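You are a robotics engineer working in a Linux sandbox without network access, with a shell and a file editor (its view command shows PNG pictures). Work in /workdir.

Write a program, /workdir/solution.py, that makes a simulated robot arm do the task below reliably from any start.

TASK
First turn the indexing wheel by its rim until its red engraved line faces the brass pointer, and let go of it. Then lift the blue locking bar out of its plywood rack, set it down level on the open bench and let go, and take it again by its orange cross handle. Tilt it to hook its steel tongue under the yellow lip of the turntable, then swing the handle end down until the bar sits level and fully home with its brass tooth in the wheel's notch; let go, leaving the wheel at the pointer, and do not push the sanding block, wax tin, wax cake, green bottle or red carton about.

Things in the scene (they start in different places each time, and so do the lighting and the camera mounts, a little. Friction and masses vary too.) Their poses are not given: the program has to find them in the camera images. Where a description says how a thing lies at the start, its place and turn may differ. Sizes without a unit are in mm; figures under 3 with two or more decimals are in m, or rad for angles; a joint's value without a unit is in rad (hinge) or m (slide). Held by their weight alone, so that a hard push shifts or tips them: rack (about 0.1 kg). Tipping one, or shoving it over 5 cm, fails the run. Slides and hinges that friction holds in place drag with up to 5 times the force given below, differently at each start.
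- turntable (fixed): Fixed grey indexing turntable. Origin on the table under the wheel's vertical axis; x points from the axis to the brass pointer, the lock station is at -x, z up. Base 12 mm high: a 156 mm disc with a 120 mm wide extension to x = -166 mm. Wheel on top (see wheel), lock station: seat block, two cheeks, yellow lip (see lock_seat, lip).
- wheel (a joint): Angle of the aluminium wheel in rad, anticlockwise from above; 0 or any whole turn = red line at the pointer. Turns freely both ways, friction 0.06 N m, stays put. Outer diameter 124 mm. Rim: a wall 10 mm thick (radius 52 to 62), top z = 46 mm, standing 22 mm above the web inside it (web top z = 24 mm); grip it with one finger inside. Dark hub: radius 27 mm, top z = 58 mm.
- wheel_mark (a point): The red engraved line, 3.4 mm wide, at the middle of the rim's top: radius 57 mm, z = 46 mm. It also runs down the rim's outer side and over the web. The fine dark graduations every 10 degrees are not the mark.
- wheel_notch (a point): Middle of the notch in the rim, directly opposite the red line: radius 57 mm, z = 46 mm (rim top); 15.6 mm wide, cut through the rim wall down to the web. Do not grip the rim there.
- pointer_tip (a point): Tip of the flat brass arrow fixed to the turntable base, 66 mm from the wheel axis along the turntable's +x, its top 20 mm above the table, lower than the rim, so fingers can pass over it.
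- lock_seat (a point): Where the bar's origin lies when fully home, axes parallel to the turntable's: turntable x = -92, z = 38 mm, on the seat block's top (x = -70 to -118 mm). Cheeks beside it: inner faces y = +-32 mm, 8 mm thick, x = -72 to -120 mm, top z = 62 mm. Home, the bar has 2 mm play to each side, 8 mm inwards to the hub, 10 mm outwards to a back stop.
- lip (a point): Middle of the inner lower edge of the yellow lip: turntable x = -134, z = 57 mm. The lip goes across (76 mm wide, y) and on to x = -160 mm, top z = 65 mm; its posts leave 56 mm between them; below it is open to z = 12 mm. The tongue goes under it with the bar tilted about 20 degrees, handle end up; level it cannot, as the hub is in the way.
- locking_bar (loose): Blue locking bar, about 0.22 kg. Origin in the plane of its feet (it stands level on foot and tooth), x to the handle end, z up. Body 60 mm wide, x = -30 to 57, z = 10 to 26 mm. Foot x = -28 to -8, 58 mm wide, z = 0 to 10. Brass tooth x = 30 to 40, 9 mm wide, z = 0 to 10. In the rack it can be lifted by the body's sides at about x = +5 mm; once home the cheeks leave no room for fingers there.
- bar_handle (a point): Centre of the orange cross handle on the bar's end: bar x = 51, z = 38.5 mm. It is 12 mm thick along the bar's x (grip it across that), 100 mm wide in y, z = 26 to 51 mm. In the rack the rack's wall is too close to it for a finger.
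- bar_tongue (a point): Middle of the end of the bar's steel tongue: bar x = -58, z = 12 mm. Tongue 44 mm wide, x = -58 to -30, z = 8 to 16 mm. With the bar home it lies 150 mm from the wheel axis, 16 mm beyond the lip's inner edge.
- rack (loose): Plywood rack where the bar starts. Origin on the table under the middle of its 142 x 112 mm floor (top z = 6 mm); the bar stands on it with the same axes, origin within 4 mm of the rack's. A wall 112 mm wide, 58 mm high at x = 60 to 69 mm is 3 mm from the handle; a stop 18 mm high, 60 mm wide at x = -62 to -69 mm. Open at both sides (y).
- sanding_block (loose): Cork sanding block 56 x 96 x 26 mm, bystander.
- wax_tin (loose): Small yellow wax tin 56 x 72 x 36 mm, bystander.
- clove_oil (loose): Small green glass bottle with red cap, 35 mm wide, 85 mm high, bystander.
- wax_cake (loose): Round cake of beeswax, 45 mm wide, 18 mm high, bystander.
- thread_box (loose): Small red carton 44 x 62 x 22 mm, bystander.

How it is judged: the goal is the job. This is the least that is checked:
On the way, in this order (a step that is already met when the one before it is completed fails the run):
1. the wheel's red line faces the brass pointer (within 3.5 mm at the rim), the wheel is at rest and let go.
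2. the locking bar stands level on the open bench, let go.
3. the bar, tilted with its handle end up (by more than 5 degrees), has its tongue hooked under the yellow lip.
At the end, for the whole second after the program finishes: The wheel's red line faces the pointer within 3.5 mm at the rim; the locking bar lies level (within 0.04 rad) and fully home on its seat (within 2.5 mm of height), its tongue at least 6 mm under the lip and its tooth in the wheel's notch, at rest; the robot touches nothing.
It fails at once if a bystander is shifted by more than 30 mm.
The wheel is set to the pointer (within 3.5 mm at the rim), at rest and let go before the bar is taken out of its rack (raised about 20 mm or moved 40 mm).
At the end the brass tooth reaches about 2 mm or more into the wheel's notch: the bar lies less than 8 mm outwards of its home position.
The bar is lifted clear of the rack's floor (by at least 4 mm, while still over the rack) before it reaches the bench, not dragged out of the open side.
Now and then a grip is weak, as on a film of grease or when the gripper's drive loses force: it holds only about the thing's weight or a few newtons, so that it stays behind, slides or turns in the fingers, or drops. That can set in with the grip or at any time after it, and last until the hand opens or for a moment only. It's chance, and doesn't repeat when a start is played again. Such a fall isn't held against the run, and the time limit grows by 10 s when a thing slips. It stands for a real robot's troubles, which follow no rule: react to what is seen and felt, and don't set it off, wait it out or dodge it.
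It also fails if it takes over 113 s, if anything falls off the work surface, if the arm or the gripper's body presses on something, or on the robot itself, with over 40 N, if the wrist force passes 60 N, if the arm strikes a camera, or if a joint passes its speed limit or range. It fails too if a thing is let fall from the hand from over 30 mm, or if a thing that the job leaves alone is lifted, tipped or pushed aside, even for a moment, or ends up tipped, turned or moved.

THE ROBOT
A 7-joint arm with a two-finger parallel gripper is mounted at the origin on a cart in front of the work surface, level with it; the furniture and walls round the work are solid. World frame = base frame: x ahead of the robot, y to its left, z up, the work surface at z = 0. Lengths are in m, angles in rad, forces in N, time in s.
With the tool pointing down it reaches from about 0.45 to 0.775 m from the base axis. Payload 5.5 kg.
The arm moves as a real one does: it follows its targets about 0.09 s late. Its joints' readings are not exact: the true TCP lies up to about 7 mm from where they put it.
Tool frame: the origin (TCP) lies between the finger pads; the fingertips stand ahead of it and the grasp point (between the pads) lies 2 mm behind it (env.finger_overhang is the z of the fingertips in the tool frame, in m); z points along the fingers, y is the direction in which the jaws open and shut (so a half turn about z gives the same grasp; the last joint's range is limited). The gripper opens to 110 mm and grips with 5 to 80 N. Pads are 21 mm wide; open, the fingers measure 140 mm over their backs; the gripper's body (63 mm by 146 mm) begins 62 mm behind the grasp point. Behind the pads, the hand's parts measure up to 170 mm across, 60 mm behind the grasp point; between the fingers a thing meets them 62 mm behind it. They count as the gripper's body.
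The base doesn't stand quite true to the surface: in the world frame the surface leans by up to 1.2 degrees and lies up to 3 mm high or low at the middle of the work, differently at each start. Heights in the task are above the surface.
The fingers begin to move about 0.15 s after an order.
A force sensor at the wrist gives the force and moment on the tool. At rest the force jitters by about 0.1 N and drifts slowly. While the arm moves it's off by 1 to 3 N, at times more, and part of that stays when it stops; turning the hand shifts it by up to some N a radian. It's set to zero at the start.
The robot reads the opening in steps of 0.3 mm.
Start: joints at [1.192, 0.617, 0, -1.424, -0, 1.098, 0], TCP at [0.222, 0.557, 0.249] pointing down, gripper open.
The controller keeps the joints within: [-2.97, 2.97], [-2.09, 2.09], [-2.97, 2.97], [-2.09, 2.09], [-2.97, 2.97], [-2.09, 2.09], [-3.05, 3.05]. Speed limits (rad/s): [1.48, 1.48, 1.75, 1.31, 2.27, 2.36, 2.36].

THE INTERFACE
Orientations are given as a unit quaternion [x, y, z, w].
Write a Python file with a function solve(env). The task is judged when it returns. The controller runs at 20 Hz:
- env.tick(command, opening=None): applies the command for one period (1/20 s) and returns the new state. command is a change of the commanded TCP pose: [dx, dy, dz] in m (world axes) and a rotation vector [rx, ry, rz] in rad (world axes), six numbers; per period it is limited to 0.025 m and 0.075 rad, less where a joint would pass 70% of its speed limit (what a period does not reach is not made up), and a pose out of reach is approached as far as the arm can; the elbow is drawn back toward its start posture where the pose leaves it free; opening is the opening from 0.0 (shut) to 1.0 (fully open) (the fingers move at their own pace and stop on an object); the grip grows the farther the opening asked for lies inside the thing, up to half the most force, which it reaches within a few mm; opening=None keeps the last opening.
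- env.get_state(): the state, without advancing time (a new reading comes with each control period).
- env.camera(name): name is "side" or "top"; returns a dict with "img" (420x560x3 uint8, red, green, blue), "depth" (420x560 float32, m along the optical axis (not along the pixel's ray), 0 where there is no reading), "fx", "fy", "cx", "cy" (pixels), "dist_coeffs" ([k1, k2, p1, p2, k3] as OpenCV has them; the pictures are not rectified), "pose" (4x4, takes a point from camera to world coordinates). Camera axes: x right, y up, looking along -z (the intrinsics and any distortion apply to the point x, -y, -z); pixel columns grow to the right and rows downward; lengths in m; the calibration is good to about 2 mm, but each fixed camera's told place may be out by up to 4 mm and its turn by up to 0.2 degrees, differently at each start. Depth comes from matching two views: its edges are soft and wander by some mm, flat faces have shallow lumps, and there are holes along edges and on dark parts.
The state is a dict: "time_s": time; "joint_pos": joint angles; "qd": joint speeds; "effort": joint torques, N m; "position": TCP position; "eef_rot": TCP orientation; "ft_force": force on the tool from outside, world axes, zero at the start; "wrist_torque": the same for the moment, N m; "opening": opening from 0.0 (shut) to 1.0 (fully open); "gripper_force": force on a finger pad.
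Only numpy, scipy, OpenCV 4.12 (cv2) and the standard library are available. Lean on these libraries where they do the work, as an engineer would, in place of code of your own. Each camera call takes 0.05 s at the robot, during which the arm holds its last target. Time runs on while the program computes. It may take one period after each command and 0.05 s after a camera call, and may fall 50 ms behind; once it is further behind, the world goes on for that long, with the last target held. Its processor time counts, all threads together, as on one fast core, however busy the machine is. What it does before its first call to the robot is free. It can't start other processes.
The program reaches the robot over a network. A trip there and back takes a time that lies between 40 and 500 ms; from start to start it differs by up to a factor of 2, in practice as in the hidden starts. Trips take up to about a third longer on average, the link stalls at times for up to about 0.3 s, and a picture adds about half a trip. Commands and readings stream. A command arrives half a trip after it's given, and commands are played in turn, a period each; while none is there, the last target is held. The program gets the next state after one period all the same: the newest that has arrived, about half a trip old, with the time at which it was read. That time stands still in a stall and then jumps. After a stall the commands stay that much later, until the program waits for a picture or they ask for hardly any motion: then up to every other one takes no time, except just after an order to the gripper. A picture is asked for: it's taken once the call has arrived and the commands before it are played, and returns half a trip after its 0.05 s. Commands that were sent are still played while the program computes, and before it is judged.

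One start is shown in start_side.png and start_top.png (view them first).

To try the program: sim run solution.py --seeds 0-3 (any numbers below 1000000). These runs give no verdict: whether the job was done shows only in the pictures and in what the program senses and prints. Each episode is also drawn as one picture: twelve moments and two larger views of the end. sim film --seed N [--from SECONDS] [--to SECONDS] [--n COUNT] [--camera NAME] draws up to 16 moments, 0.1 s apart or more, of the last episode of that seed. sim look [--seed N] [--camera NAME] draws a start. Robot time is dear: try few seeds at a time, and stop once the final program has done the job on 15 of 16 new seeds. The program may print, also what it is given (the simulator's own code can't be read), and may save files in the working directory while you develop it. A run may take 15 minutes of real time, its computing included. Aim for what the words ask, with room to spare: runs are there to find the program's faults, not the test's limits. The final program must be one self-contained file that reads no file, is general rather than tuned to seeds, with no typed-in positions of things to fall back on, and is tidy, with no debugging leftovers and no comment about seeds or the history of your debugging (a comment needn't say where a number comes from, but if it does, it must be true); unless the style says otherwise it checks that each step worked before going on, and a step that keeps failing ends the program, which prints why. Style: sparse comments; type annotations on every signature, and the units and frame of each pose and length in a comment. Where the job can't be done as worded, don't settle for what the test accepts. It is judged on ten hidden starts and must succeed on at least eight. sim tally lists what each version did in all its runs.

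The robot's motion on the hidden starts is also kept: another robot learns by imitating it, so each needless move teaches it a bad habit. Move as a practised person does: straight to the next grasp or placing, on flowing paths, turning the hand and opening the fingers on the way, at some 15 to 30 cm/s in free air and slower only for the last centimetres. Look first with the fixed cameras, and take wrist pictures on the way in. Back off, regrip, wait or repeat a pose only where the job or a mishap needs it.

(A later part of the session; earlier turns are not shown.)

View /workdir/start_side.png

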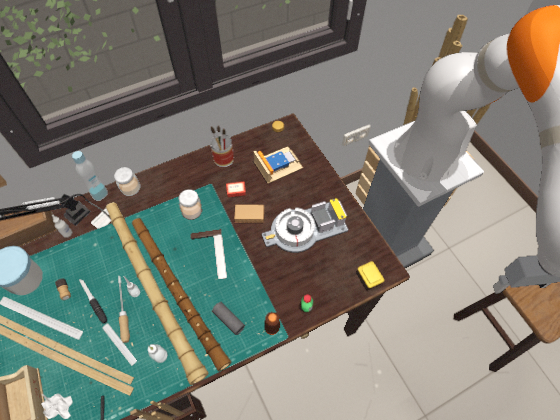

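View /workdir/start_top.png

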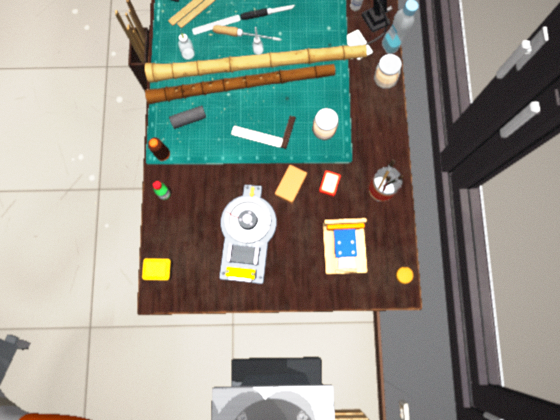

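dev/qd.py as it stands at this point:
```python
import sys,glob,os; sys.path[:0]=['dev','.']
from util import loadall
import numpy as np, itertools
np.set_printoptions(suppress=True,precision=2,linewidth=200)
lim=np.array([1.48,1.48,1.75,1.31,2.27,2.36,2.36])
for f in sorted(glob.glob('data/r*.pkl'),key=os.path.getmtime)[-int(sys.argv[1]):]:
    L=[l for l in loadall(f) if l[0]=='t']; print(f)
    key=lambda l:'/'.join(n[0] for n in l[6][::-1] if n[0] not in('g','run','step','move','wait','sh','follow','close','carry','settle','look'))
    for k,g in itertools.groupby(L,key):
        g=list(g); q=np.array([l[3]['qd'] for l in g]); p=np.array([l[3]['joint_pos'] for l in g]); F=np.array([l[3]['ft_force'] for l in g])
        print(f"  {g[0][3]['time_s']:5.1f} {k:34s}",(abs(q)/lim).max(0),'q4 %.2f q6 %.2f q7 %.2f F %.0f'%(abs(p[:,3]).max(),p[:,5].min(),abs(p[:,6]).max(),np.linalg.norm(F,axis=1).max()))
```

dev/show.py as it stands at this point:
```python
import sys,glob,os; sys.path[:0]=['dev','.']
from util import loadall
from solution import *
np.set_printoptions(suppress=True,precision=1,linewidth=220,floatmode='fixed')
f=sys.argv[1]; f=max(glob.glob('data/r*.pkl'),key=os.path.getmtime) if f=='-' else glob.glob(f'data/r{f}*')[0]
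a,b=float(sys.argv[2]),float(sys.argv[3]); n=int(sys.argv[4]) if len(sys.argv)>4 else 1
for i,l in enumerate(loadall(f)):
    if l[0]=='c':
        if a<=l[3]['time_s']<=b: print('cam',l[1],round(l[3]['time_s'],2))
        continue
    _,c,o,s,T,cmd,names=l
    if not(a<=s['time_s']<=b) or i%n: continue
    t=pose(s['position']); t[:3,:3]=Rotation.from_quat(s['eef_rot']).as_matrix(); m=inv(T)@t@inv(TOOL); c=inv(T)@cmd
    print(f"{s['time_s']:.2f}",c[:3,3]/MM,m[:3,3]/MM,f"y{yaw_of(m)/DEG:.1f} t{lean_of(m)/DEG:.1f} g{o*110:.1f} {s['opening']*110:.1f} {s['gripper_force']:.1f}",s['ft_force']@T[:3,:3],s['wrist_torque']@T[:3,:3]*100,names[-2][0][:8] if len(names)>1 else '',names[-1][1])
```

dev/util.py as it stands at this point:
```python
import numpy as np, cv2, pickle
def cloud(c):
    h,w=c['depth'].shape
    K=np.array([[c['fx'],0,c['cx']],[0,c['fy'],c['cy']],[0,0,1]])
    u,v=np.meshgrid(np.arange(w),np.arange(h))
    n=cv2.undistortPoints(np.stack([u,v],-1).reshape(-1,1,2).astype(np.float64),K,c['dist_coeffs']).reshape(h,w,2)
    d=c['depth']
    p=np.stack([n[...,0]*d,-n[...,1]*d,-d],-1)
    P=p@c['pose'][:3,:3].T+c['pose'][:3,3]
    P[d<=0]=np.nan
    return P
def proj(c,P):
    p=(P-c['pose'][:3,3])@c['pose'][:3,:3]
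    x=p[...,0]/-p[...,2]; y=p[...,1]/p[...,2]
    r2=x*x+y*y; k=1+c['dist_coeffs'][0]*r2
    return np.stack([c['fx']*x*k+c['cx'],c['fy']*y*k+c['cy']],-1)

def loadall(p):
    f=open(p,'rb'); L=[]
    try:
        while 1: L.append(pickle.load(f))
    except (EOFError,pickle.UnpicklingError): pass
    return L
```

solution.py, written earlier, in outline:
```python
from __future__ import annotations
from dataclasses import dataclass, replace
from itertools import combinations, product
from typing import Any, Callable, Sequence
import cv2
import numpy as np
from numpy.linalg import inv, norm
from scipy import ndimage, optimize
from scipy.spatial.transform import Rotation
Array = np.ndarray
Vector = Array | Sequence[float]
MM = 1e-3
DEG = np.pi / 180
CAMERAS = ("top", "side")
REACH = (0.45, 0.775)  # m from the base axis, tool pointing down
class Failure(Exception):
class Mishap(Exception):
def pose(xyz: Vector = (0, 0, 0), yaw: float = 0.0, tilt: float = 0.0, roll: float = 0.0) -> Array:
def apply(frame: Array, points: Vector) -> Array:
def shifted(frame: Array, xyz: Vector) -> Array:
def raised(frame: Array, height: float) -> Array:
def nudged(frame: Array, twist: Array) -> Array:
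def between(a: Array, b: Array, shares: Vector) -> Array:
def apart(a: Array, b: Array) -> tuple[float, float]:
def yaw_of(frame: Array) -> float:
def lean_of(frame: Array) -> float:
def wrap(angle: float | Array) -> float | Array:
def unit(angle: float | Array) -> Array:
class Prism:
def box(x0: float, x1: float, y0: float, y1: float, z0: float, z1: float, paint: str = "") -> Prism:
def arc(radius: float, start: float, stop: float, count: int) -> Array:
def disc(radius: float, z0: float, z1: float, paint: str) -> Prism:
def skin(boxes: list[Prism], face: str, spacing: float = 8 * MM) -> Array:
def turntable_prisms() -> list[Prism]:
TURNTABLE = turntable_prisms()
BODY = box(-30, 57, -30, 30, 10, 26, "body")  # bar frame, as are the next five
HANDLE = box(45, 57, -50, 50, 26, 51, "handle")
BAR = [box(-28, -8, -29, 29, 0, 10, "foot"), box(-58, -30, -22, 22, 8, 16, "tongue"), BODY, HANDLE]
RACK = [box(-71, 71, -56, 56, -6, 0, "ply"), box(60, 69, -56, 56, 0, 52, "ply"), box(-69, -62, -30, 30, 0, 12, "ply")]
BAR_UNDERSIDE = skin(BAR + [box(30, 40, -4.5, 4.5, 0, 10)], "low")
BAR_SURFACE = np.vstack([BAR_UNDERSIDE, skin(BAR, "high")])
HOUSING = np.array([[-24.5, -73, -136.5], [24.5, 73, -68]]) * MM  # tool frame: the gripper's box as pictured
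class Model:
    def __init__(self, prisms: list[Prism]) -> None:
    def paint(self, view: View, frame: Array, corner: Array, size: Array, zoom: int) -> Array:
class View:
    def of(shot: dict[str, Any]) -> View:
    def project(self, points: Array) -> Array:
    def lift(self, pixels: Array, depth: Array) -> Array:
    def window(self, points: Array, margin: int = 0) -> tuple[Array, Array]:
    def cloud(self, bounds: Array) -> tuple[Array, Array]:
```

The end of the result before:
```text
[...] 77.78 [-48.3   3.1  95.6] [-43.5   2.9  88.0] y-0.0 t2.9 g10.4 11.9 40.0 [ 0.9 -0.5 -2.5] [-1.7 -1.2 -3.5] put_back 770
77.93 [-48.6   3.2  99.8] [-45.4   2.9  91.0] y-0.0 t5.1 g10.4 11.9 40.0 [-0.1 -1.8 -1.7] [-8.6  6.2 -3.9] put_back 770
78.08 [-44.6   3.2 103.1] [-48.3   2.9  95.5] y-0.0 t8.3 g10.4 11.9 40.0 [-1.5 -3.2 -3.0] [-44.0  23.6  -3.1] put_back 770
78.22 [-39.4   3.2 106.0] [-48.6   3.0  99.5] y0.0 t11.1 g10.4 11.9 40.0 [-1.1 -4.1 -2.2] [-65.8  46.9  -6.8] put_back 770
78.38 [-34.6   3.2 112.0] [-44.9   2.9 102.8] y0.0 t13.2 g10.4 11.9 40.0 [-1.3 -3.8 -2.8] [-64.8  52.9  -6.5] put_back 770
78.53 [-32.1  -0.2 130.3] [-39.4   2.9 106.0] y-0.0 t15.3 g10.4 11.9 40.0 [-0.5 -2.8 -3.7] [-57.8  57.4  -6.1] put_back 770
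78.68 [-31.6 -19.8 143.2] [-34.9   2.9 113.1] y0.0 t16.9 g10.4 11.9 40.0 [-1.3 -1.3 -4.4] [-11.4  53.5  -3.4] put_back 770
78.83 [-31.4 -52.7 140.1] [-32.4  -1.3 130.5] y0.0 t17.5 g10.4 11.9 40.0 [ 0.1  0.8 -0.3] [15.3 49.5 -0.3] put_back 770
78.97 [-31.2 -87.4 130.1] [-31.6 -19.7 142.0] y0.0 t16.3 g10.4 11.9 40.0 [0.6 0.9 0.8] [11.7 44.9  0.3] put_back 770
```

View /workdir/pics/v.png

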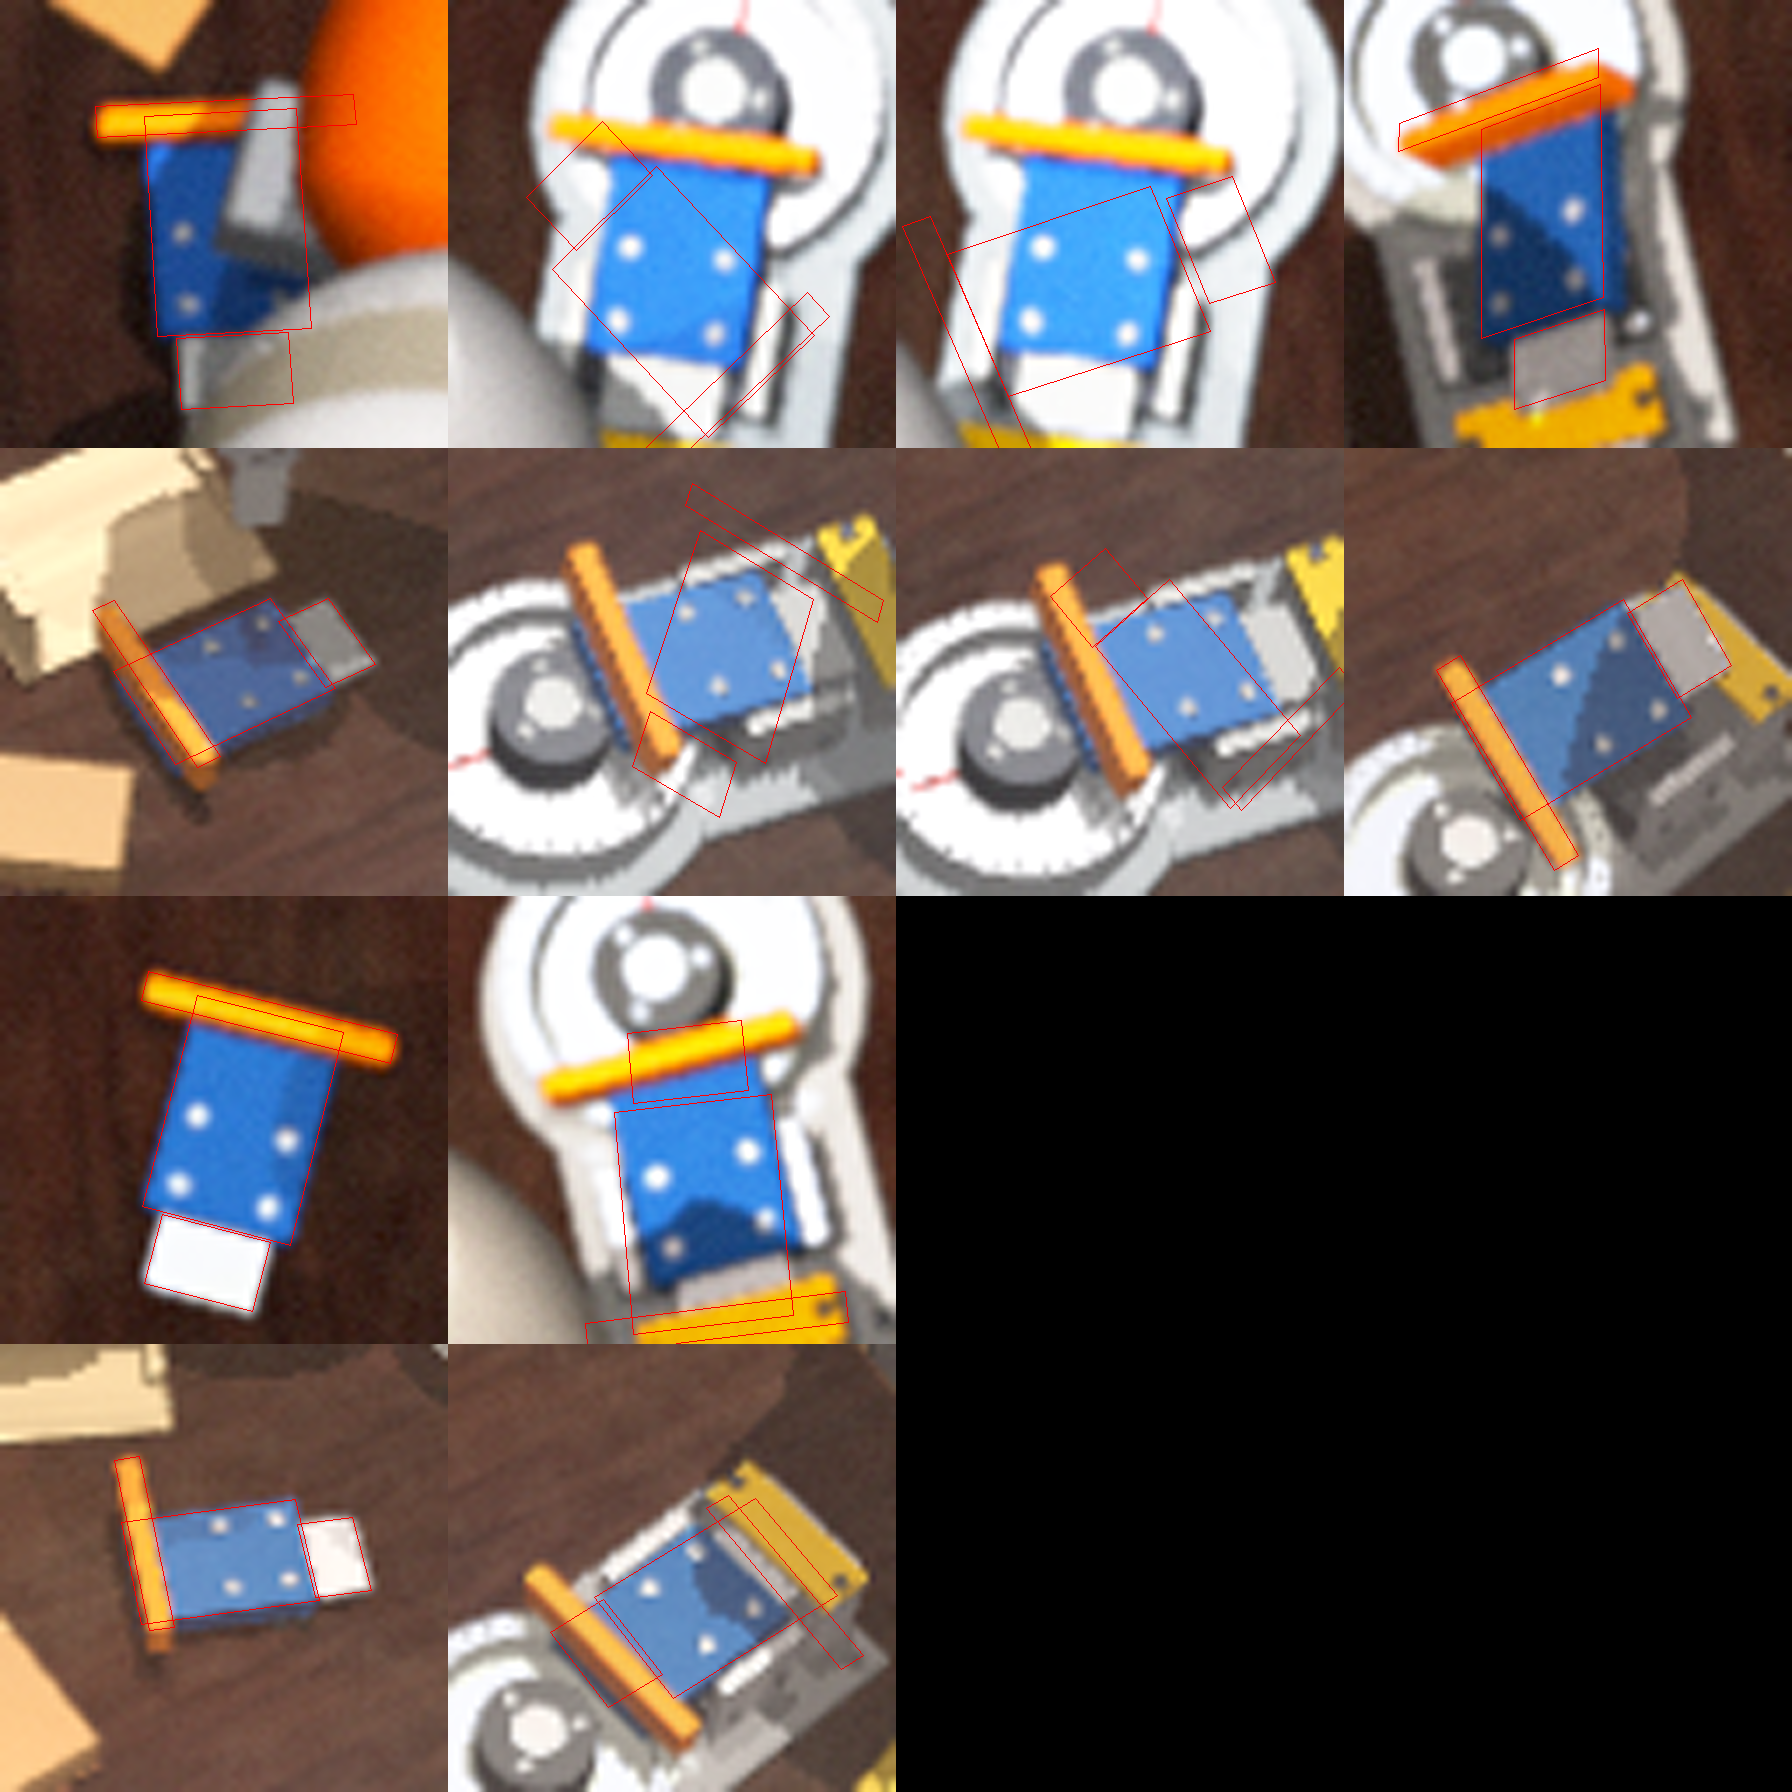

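```bash
cd /workdir; python3 dev/qd.py 2 | awk '$NF>17 || /data/'; python3 dev/show.py 16933 29.8 33.9 2 | cut -c1-135; python3 dev/show.py 16667 6 10 3 | cut -c1-135
```

```text
data/r16852_80c4.pkl
    4.1 set_wheel/turn_wheel               [0.06 0.08 0.1  0.15 0.09 0.07 0.36] q4 1.44 q6 0.75 q7 1.30 F 24
data/r16933_fe65.pkl
    4.2 set_wheel/turn_wheel               [0.08 0.09 0.11 0.16 0.1  0.06 0.37] q4 1.45 q6 0.76 q7 1.92 F 18
   33.7 set_down/let_go                    [0.01 0.02 0.01 0.02 0.01 0.01 0.  ] q4 1.68 q6 0.65 q7 2.01 F 44
   33.9 survey/stand_clear                 [0.34 0.34 0.43 0.08 0.27 0.09 0.39] q4 1.71 q6 0.65 q7 2.01 F 49
29.82 [-15.1  -9.2 130.8] [-15.9  -8.4 130.9] y169.1 t14.0 g31.9 31.9 0.0 [ 1.0 -1.6 -0.6] [ -4.2 -39.7   0.4] take 758
29.93 [-15.1  -9.2 130.8] [-15.2  -9.1 130.7] y168.9 t14.1 g31.9 31.9 0.0 [ 0.3 -0.2  0.3] [  1.3 -37.8  -1.2] take 758
30.02 [-15.2  -9.2 130.1] [-15.1  -9.2 130.8] y168.9 t14.1 g31.9 31.9 0.0 [ 0.2 -0.0  0.2] [  0.9 -36.1  -1.1] take 758
30.13 [-16.3  -9.1 125.9] [-15.1  -9.2 130.8] y168.9 t14.1 g31.9 31.9 0.0 [ 0.4 -0.2  0.0] [  0.1 -36.9  -0.3] take 758
30.23 [-18.6  -9.1 116.6] [-15.1  -9.2 130.5] y168.9 t14.1 g31.9 31.9 0.0 [ 0.4 -0.2  0.6] [ -0.0 -36.1   0.9] take 758
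30.33 [-21.6  -9.0 104.9] [-15.7  -9.1 127.8] y168.9 t14.1 g31.9 31.9 0.0 [0.2 0.3 2.0] [  1.1 -36.5  -0.5] take 758
30.43 [-23.9  -9.0  95.4] [-17.2  -9.1 121.6] y168.9 t14.1 g31.9 31.9 0.0 [ 0.4 -0.0  1.5] [  0.8 -36.6  -0.7] take 758
30.53 [-25.3  -8.9  89.9] [-20.2  -9.1 110.1] y168.9 t14.1 g31.9 31.9 0.0 [-0.3  0.0 -1.0] [  0.7 -35.9  -1.1] take 758
30.63 [-25.9  -8.9  87.7] [-22.9  -9.0  99.7] y168.9 t14.1 g31.9 31.9 0.0 [ 0.5 -0.4 -0.9] [  0.3 -37.1  -0.0] take 758
30.73 [-26.0  -8.9  87.2] [-24.7  -9.0  92.4] y168.9 t14.1 g31.9 31.9 0.0 [ 0.4 -0.3 -1.5] [  1.8 -37.3  -1.1] take 758
30.83 [-26.0  -8.9  87.1] [-25.7  -8.9  88.7] y168.9 t14.1 g10.4 31.9 0.0 [ 0.2  0.3 -1.1] [  1.3 -35.8  -0.6] take 758
30.93 [-26.0  -8.9  87.1] [-26.0  -8.9  87.4] y168.9 t14.1 g10.4 31.9 0.0 [ 0.7 -0.1 -0.2] [  0.5 -36.5  -1.6] take 758
31.03 [-26.0  -8.9  87.1] [-26.0  -8.9  87.2] y168.9 t14.1 g10.4 31.9 0.0 [0.3 0.0 0.1] [  0.6 -37.1   0.8] take 758
31.13 [-26.0  -8.9  87.1] [-26.0  -8.9  87.1] y168.9 t14.1 g10.4 27.2 0.0 [ 0.5 -0.1 -0.2] [  0.9 -36.2   0.2] take 758
31.22 [-26.0  -8.9  87.1] [-26.1  -8.9  87.2] y168.9 t14.1 g10.4 13.4 2.3 [-5.5  0.2  1.6] [ 8.6 65.4  2.3] take 758
31.31 [-26.0  -8.9  87.1] [-26.5  -8.8  87.1] y168.9 t14.2 g10.4 11.9 39.6 [-6.2  0.5  3.0] [ 21.5 116.4   6.1] g 759
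31.42 [-26.0  -8.9  87.6] [-26.5  -8.8  87.1] y168.9 t14.2 g10.4 11.9 39.6 [-6.2  0.6  3.1] [ 22.9 118.9   5.9] g 759
31.52 [-26.0  -8.9  90.6] [-26.5  -8.8  87.1] y168.9 t14.2 g10.4 11.9 39.6 [-6.2  0.7  3.2] [ 23.3 117.9   5.5] g 759
31.62 [-26.2  -9.7  99.5] [-26.6  -8.8  87.3] y168.9 t14.2 g10.4 11.9 39.6 [-5.5  1.0 -0.7] [23.6 91.5  4.4] g 759
31.73 [-27.7 -14.7 111.2] [-26.5  -8.9  89.0] y168.9 t14.2 g10.4 11.9 39.5 [-1.0  0.2 -3.2] [  9.5 -17.5   0.1] g 759
31.82 [-31.4 -27.2 119.2] [-26.3  -9.1  93.8] y168.9 t14.1 g10.4 11.6 39.5 [ 1.1  1.1 -3.5] [  3.3 -59.9  -1.0] g 759
31.93 [-36.9 -45.9 121.4] [-27.0 -11.7 104.8] y168.7 t13.8 g10.4 11.6 39.5 [ 1.7  2.0 -2.6] [ 12.3 -59.9  -4.3] g 759
32.02 [-43.0 -66.7 120.2] [-29.0 -19.2 114.2] y168.3 t13.1 g10.4 11.6 39.5 [ 2.1  2.4 -1.6] [ 11.8 -55.0  -4.3] g 759
32.13 [-49.1 -87.4 116.7] [-34.1 -37.2 120.2] y167.1 t11.8 g10.4 11.6 39.5 [ 0.3  0.6 -2.0] [  0.3 -46.3  -1.9] g 759
32.23 [ -54.9 -107.4  111.5] [-39.5 -55.5 120.7] y165.9 t11.1 g10.4 11.6 39.5 [ 0.6 -1.2 -0.1] [-15.4 -38.3  -1.6] g 759
32.33 [ -60.6 -126.8  105.9] [-45.6 -76.2 118.5] y164.5 t11.0 g10.4 11.6 39.5 [ 2.4 -2.1 -1.9] [-27.0 -30.2  -0.5] g 759
32.42 [ -66.2 -145.7  100.5] [-51.6 -96.6 114.1] y163.1 t11.7 g10.4 11.6 39.5 [-0.8 -1.5 -2.0] [-34.8 -23.4   0.2] g 759
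32.53 [ -71.6 -164.1   95.1] [ -57.9 -117.9  108.3] y161.5 t13.2 g10.4 11.6 39.5 [ 0.8  0.8 -4.1] [-43.7 -15.6  -0.6] g 759
32.62 [ -76.9 -182.4   89.9] [ -62.6 -133.9  103.7] y160.2 t14.7 g10.4 11.9 39.5 [ 1.2  1.5 -2.6] [-49.6  -9.5  -0.8] g 759
32.73 [ -82.2 -200.4   84.7] [ -69.1 -155.7   97.4] y158.5 t17.1 g10.4 11.9 39.5 [ 0.2 -1.3 -0.3] [-55.7  -0.4  -0.3] g 759
32.83 [ -87.5 -218.3   79.5] [ -74.5 -174.1   92.1] y157.0 t19.3 g11.5 11.9 39.5 [ 0.5 -1.6 -2.4] [-61.0   7.0  -0.4] g 759
32.92 [ -92.5 -235.3   74.3] [ -79.4 -190.6   87.3] y155.6 t21.4 g11.5 11.9 39.5 [ 0.7  0.0 -2.0] [-67.3  15.2   0.5] g 759
33.02 [ -96.2 -247.9   68.9] [ -84.7 -208.6   82.2] y154.1 t23.7 g11.5 11.9 39.5 [ 0.7 -0.2 -0.9] [-71.7  21.6   0.6] g 759
33.13 [ -97.9 -253.7   63.2] [ -90.3 -227.6   76.5] y152.4 t26.2 g11.5 11.9 14.5 [-0.7  0.1 -1.6] [-76.8  30.8  -2.0] g 759
33.23 [ -98.2 -254.8   57.8] [ -94.6 -242.5   71.2] y151.1 t28.2 g11.5 11.9 15.3 [-0.7 -1.6 -2.9] [-94.1  41.2  -0.4] g 759
33.33 [ -98.2 -254.8   53.7] [ -97.3 -251.4   65.6] y150.3 t29.4 g11.5 11.9 15.4 [-1.4 -1.3 -3.3] [-94.3  44.5  -0.4] g 759
33.43 [ -98.2 -254.8   50.8] [ -98.2 -254.5   60.1] y150.0 t29.9 g11.5 11.9 15.4 [-0.4 -0.2 -3.0] [-89.9  42.4  -0.3] g 759
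33.52 [ -98.2 -254.8   48.7] [ -98.4 -254.9   55.8] y150.0 t30.0 g11.5 11.9 15.4 [ 0.4 -0.0 -2.8] [-86.1  42.0  -0.1] g 759
33.63 [ -98.2 -254.8   47.3] [ -98.3 -254.9   52.1] y150.0 t30.0 g11.5 11.9 15.4 [ 0.3 -0.1 -2.7] [-85.7  41.2  -0.2] g 759
33.73 [ -98.2 -254.8   46.6] [ -98.1 -254.9   50.0] y150.0 t30.0 g31.9 11.9 19.1 [-0.4 -4.1 20.0] [ 50.7 -31.7 -12.7] g 759
33.83 [ -98.2 -254.8   46.6] [ -97.3 -255.3   49.0] y150.0 t30.0 g31.9 11.9 26.4 [ 3.8 -7.5 38.5] [ 141.9 -185.1  -58.6] g 759
6.07 [-28.3  49.1  45.0] [-28.3  49.1  45.0] y120.0 t0.0 g9.0 13.1 0.0 [-0.1 -0.4  0.3] [ 1.9 -1.3 -0.4] g 750
6.23 [-28.6  49.7  45.0] [-28.9  49.7  45.0] y120.0 t0.1 g9.0 10.6 38.9 [-8.1  8.3  4.0] [169.2 160.8 -39.1] g 750
6.38 [-26.4  51.4  45.0] [-29.0  49.7  45.0] y120.0 t0.1 g9.0 10.6 38.9 [-8.3  8.3  4.1] [170.3 161.7 -39.2] g 750
6.53 [-21.9  53.5  45.0] [-29.0  50.0  45.0] y119.5 t0.1 g9.0 10.6 38.5 [-8.6 -3.6  7.8] [-55.1 156.5 -25.2] g 750
6.69 [-14.7  55.9  45.0] [-26.5  51.3  45.0] y116.6 t0.1 g9.0 10.3 38.4 [-6.4 -5.0  5.8] [-90.2 126.5 -23.8] g 750
6.83 [-6.6 57.2 45.0] [-22.0  53.2  44.9] y111.7 t0.1 g9.0 10.3 38.3 [-5.4 -5.8  5.8] [-110.0  117.9  -22.7] g 750
6.98 [ 1.3 57.0 45.0] [-14.9  55.4  44.9] y104.1 t0.1 g9.0 10.3 38.3 [-5.2 -6.5  4.0] [-120.5  107.9  -18.5] g 750
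7.13 [ 9.4 55.8 44.9] [-6.9 56.7 44.8] y95.6 t0.1 g9.0 10.3 38.3 [-4.3 -4.6  2.7] [-100.2   85.9   -8.2] g 750
7.28 [17.5 53.4 44.9] [ 0.8 56.8 44.8] y87.5 t0.1 g10.9 10.3 38.7 [-1.3 -2.2 -2.2] [-31.9  34.8  10.6] g 750
7.43 [25.3 49.9 44.8] [ 9.5 55.7 44.8] y78.3 t0.0 g10.9 10.3 39.0 [ 1.5  1.8 -4.4] [ 19.2 -13.8  23.8] g 750
7.58 [32.4 45.2 44.7] [17.2 53.5 44.7] y70.1 t0.0 g10.9 10.3 39.2 [ 1.7  0.6 -6.7] [ 39.2 -36.5  25.9] g 750
7.73 [38.8 39.6 44.7] [25.3 49.9 44.7] y61.0 t0.0 g10.9 10.9 4.3 [-0.8  1.5 -1.2] [54.8 31.9  4.9] g 750
7.88 [40.7 37.6 44.7] [32.0 45.6 44.7] y52.9 t0.0 g19.9 10.9 3.7 [-0.7  2.6 -0.9] [64.8 21.1  4.0] g 750
8.03 [42.6 37.3 44.7] [40.6 39.5 44.6] y44.0 t0.0 g19.9 10.9 3.6 [ 0.3  1.0 -2.7] [59.2  7.0  0.8] g 750
8.18 [42.6 37.3 47.6] [42.4 37.6 44.6] y41.4 t0.0 g19.9 14.7 0.0 [ 0.0 -1.5  0.2] [-3.9 -3.2 -4.7] g 750
8.33 [41.3 39.3 64.5] [42.6 37.3 44.7] y41.3 t0.0 g19.9 19.7 0.0 [-0.1 -1.2 -0.2] [-3.2 -1.4 -3.6] g 750
8.47 [31.1 54.0 87.4] [42.4 37.3 48.2] y41.2 t0.0 g19.9 20.0 0.0 [-0.0 -0.5 -1.3] [-3.5 -2.6 -4.2] g 750
8.62 [ 11.4  82.6 103.6] [40.8 39.7 64.3] y41.5 t0.0 g19.9 20.0 0.0 [ 0.8 -2.8 -0.8] [-10.1  -7.0  -4.7] g 750
8.75 [-10.1 113.8 117.8] [33.6 50.6 83.1] y42.8 t0.0 g19.9 20.0 0.0 [ 0.9 -3.0  1.8] [-14.1  -8.7  -5.6] g 750
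8.93 [-30.3 143.2 131.2] [ 12.1  82.0 103.1] y46.3 t0.0 g19.9 20.0 0.0 [-0.6 -1.1  0.4] [-3.8 -3.0 -3.8] g 750
9.08 [-41.9 159.9 138.8] [-10.5 114.8 118.3] y50.1 t0.0 g19.9 20.0 0.0 [1.0 0.1 0.4] [-2.8 -2.1 -5.6] g 750
9.23 [-43.7 162.6 140.0] [-30.3 143.4 131.2] y53.4 t0.0 g19.9 20.0 0.0 [-0.7 -1.8  0.7] [ 7.1  3.8 -3.0] g 750
cam top 9.71
```

```bash
cd /workdir; cat > dev/t8.py <<'EOF'
import sys,glob,os; sys.path[:0]=['dev','.']
from util import loadall
from solution import *
np.set_printoptions(suppress=True,precision=2,linewidth=200)
for f in sorted(glob.glob('data/r*.pkl'),key=os.path.getmtime):
    A=loadall(f); L=[l for l in A if l[0]=='t']
    W=[i for i,l in enumerate(L) if any(n[0]=='follow' for n in l[6])]; W=[i for k,i in enumerate(W) if i-k==W[0]]
    T=L[W[0]][4]; P=np.array([apply(inv(T),L[i][3]['position']) for i in W if L[i][3]['gripper_force']>10])
    c=optimize.least_squares(lambda x:norm(P[:,:2]-x,axis=1)-.05665,[0,0]).x
    out=[]
    for wd in (59.5,11.9):
        k=next((i for i,l in enumerate(L) if abs(l[3]['opening']*110-wd)<.5 and l[3]['gripper_force']>35 and i>W[-1]+10),None)
        if k: out.append((L[k+1][3]['wrist_torque']-L[k-4][3]['wrist_torque'])@T[:3,:3]); out.append((L[k+1][3]['ft_force']-L[k-4][3]['ft_force'])@T[:3,:3])
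    C=[l for l in A if l[0]=='c']; S=Scene({l[1]:l[2] for l in C[:2]}); vs=[S.view(l[1],l[2]) for l in C[:2]]
    hub=[fit_model(Model(TURNTABLE[1:5]),[v],np.eye(4),(0,1),5)[:2,3]/MM for v in vs]
    print(f[6:],'axis world',T[:2,:2]@c/MM,'hub',*hub,*out)
EOF
export OMP_NUM_THREADS=1 OPENBLAS_NUM_THREADS=1; python3 dev/t8.py
```

```text
15525_1ee6.pkl axis world [-0.19 -0.01] hub [0.17 1.92] [-0.16 -0.28] [0.1  0.01 0.01] [ 0.03  0.45 -0.28]
15582_acb1.pkl axis world [-2.05  0.65] hub [-0.13 -2.74] [-0.13 -0.75] [ 0.   -0.01  0.  ] [-0.19 -0.22  0.14]
15695_1f5d.pkl axis world [-1.95  1.47] hub [2.34 0.87] [ 0.15 -0.77] [ 0.09 -0.02 -0.  ] [-0.11  0.58 -0.21] [0.01 0.24 0.01] [0.04 0.19 1.53]
16471_d824.pkl axis world [-0.94  0.82] hub [1.64 3.46] [ 0.1  -0.36] [0.06 0.   0.  ] [-0.01  0.4  -0.32] [0.   0.31 0.03] [-0.22 -0.11  2.33]
16471_2853.pkl axis world [-1.25  0.46] hub [0.52 0.97] [ 0.   -0.82] [0.06 0.01 0.01] [ 0.13  0.22 -0.17] [-0.06  0.19  0.01] [ 0.04 -0.32  0.82]
16471_1f5d.pkl axis world [-2.04  0.9 ] hub [2.34 0.87] [ 0.15 -0.77] [ 0.07 -0.01  0.  ] [ 0.21  0.46 -0.17] [ 0.    0.2  -0.01] [-0.28 -0.07  0.62]
16667_a820.pkl axis world [-1.72  0.33] hub [0.46 1.29] [-0.05 -0.82] [ 0.1  -0.02  0.  ] [ 0.14  0.66 -0.34] [ 0.01  0.35 -0.01] [-0.76  0.08  2.03]
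16852_80c4.pkl axis world [-1.31  0.99] hub [0.77 1.24] [ 0.02 -0.4 ] [0.06 0.02 0.01] [-0.17  0.32 -0.23] [-0.08  0.46  0.  ] [-0.93 -0.38  2.96]
16933_fe65.pkl axis world [-0.66  0.57] hub [2.16 0.58] [ 0.05 -1.01] [ 0.05 -0.03 -0.  ] [ 0.    0.41 -0.14] [ 0.18  0.35 -0.01] [-0.42  0.35  2.  ]
```

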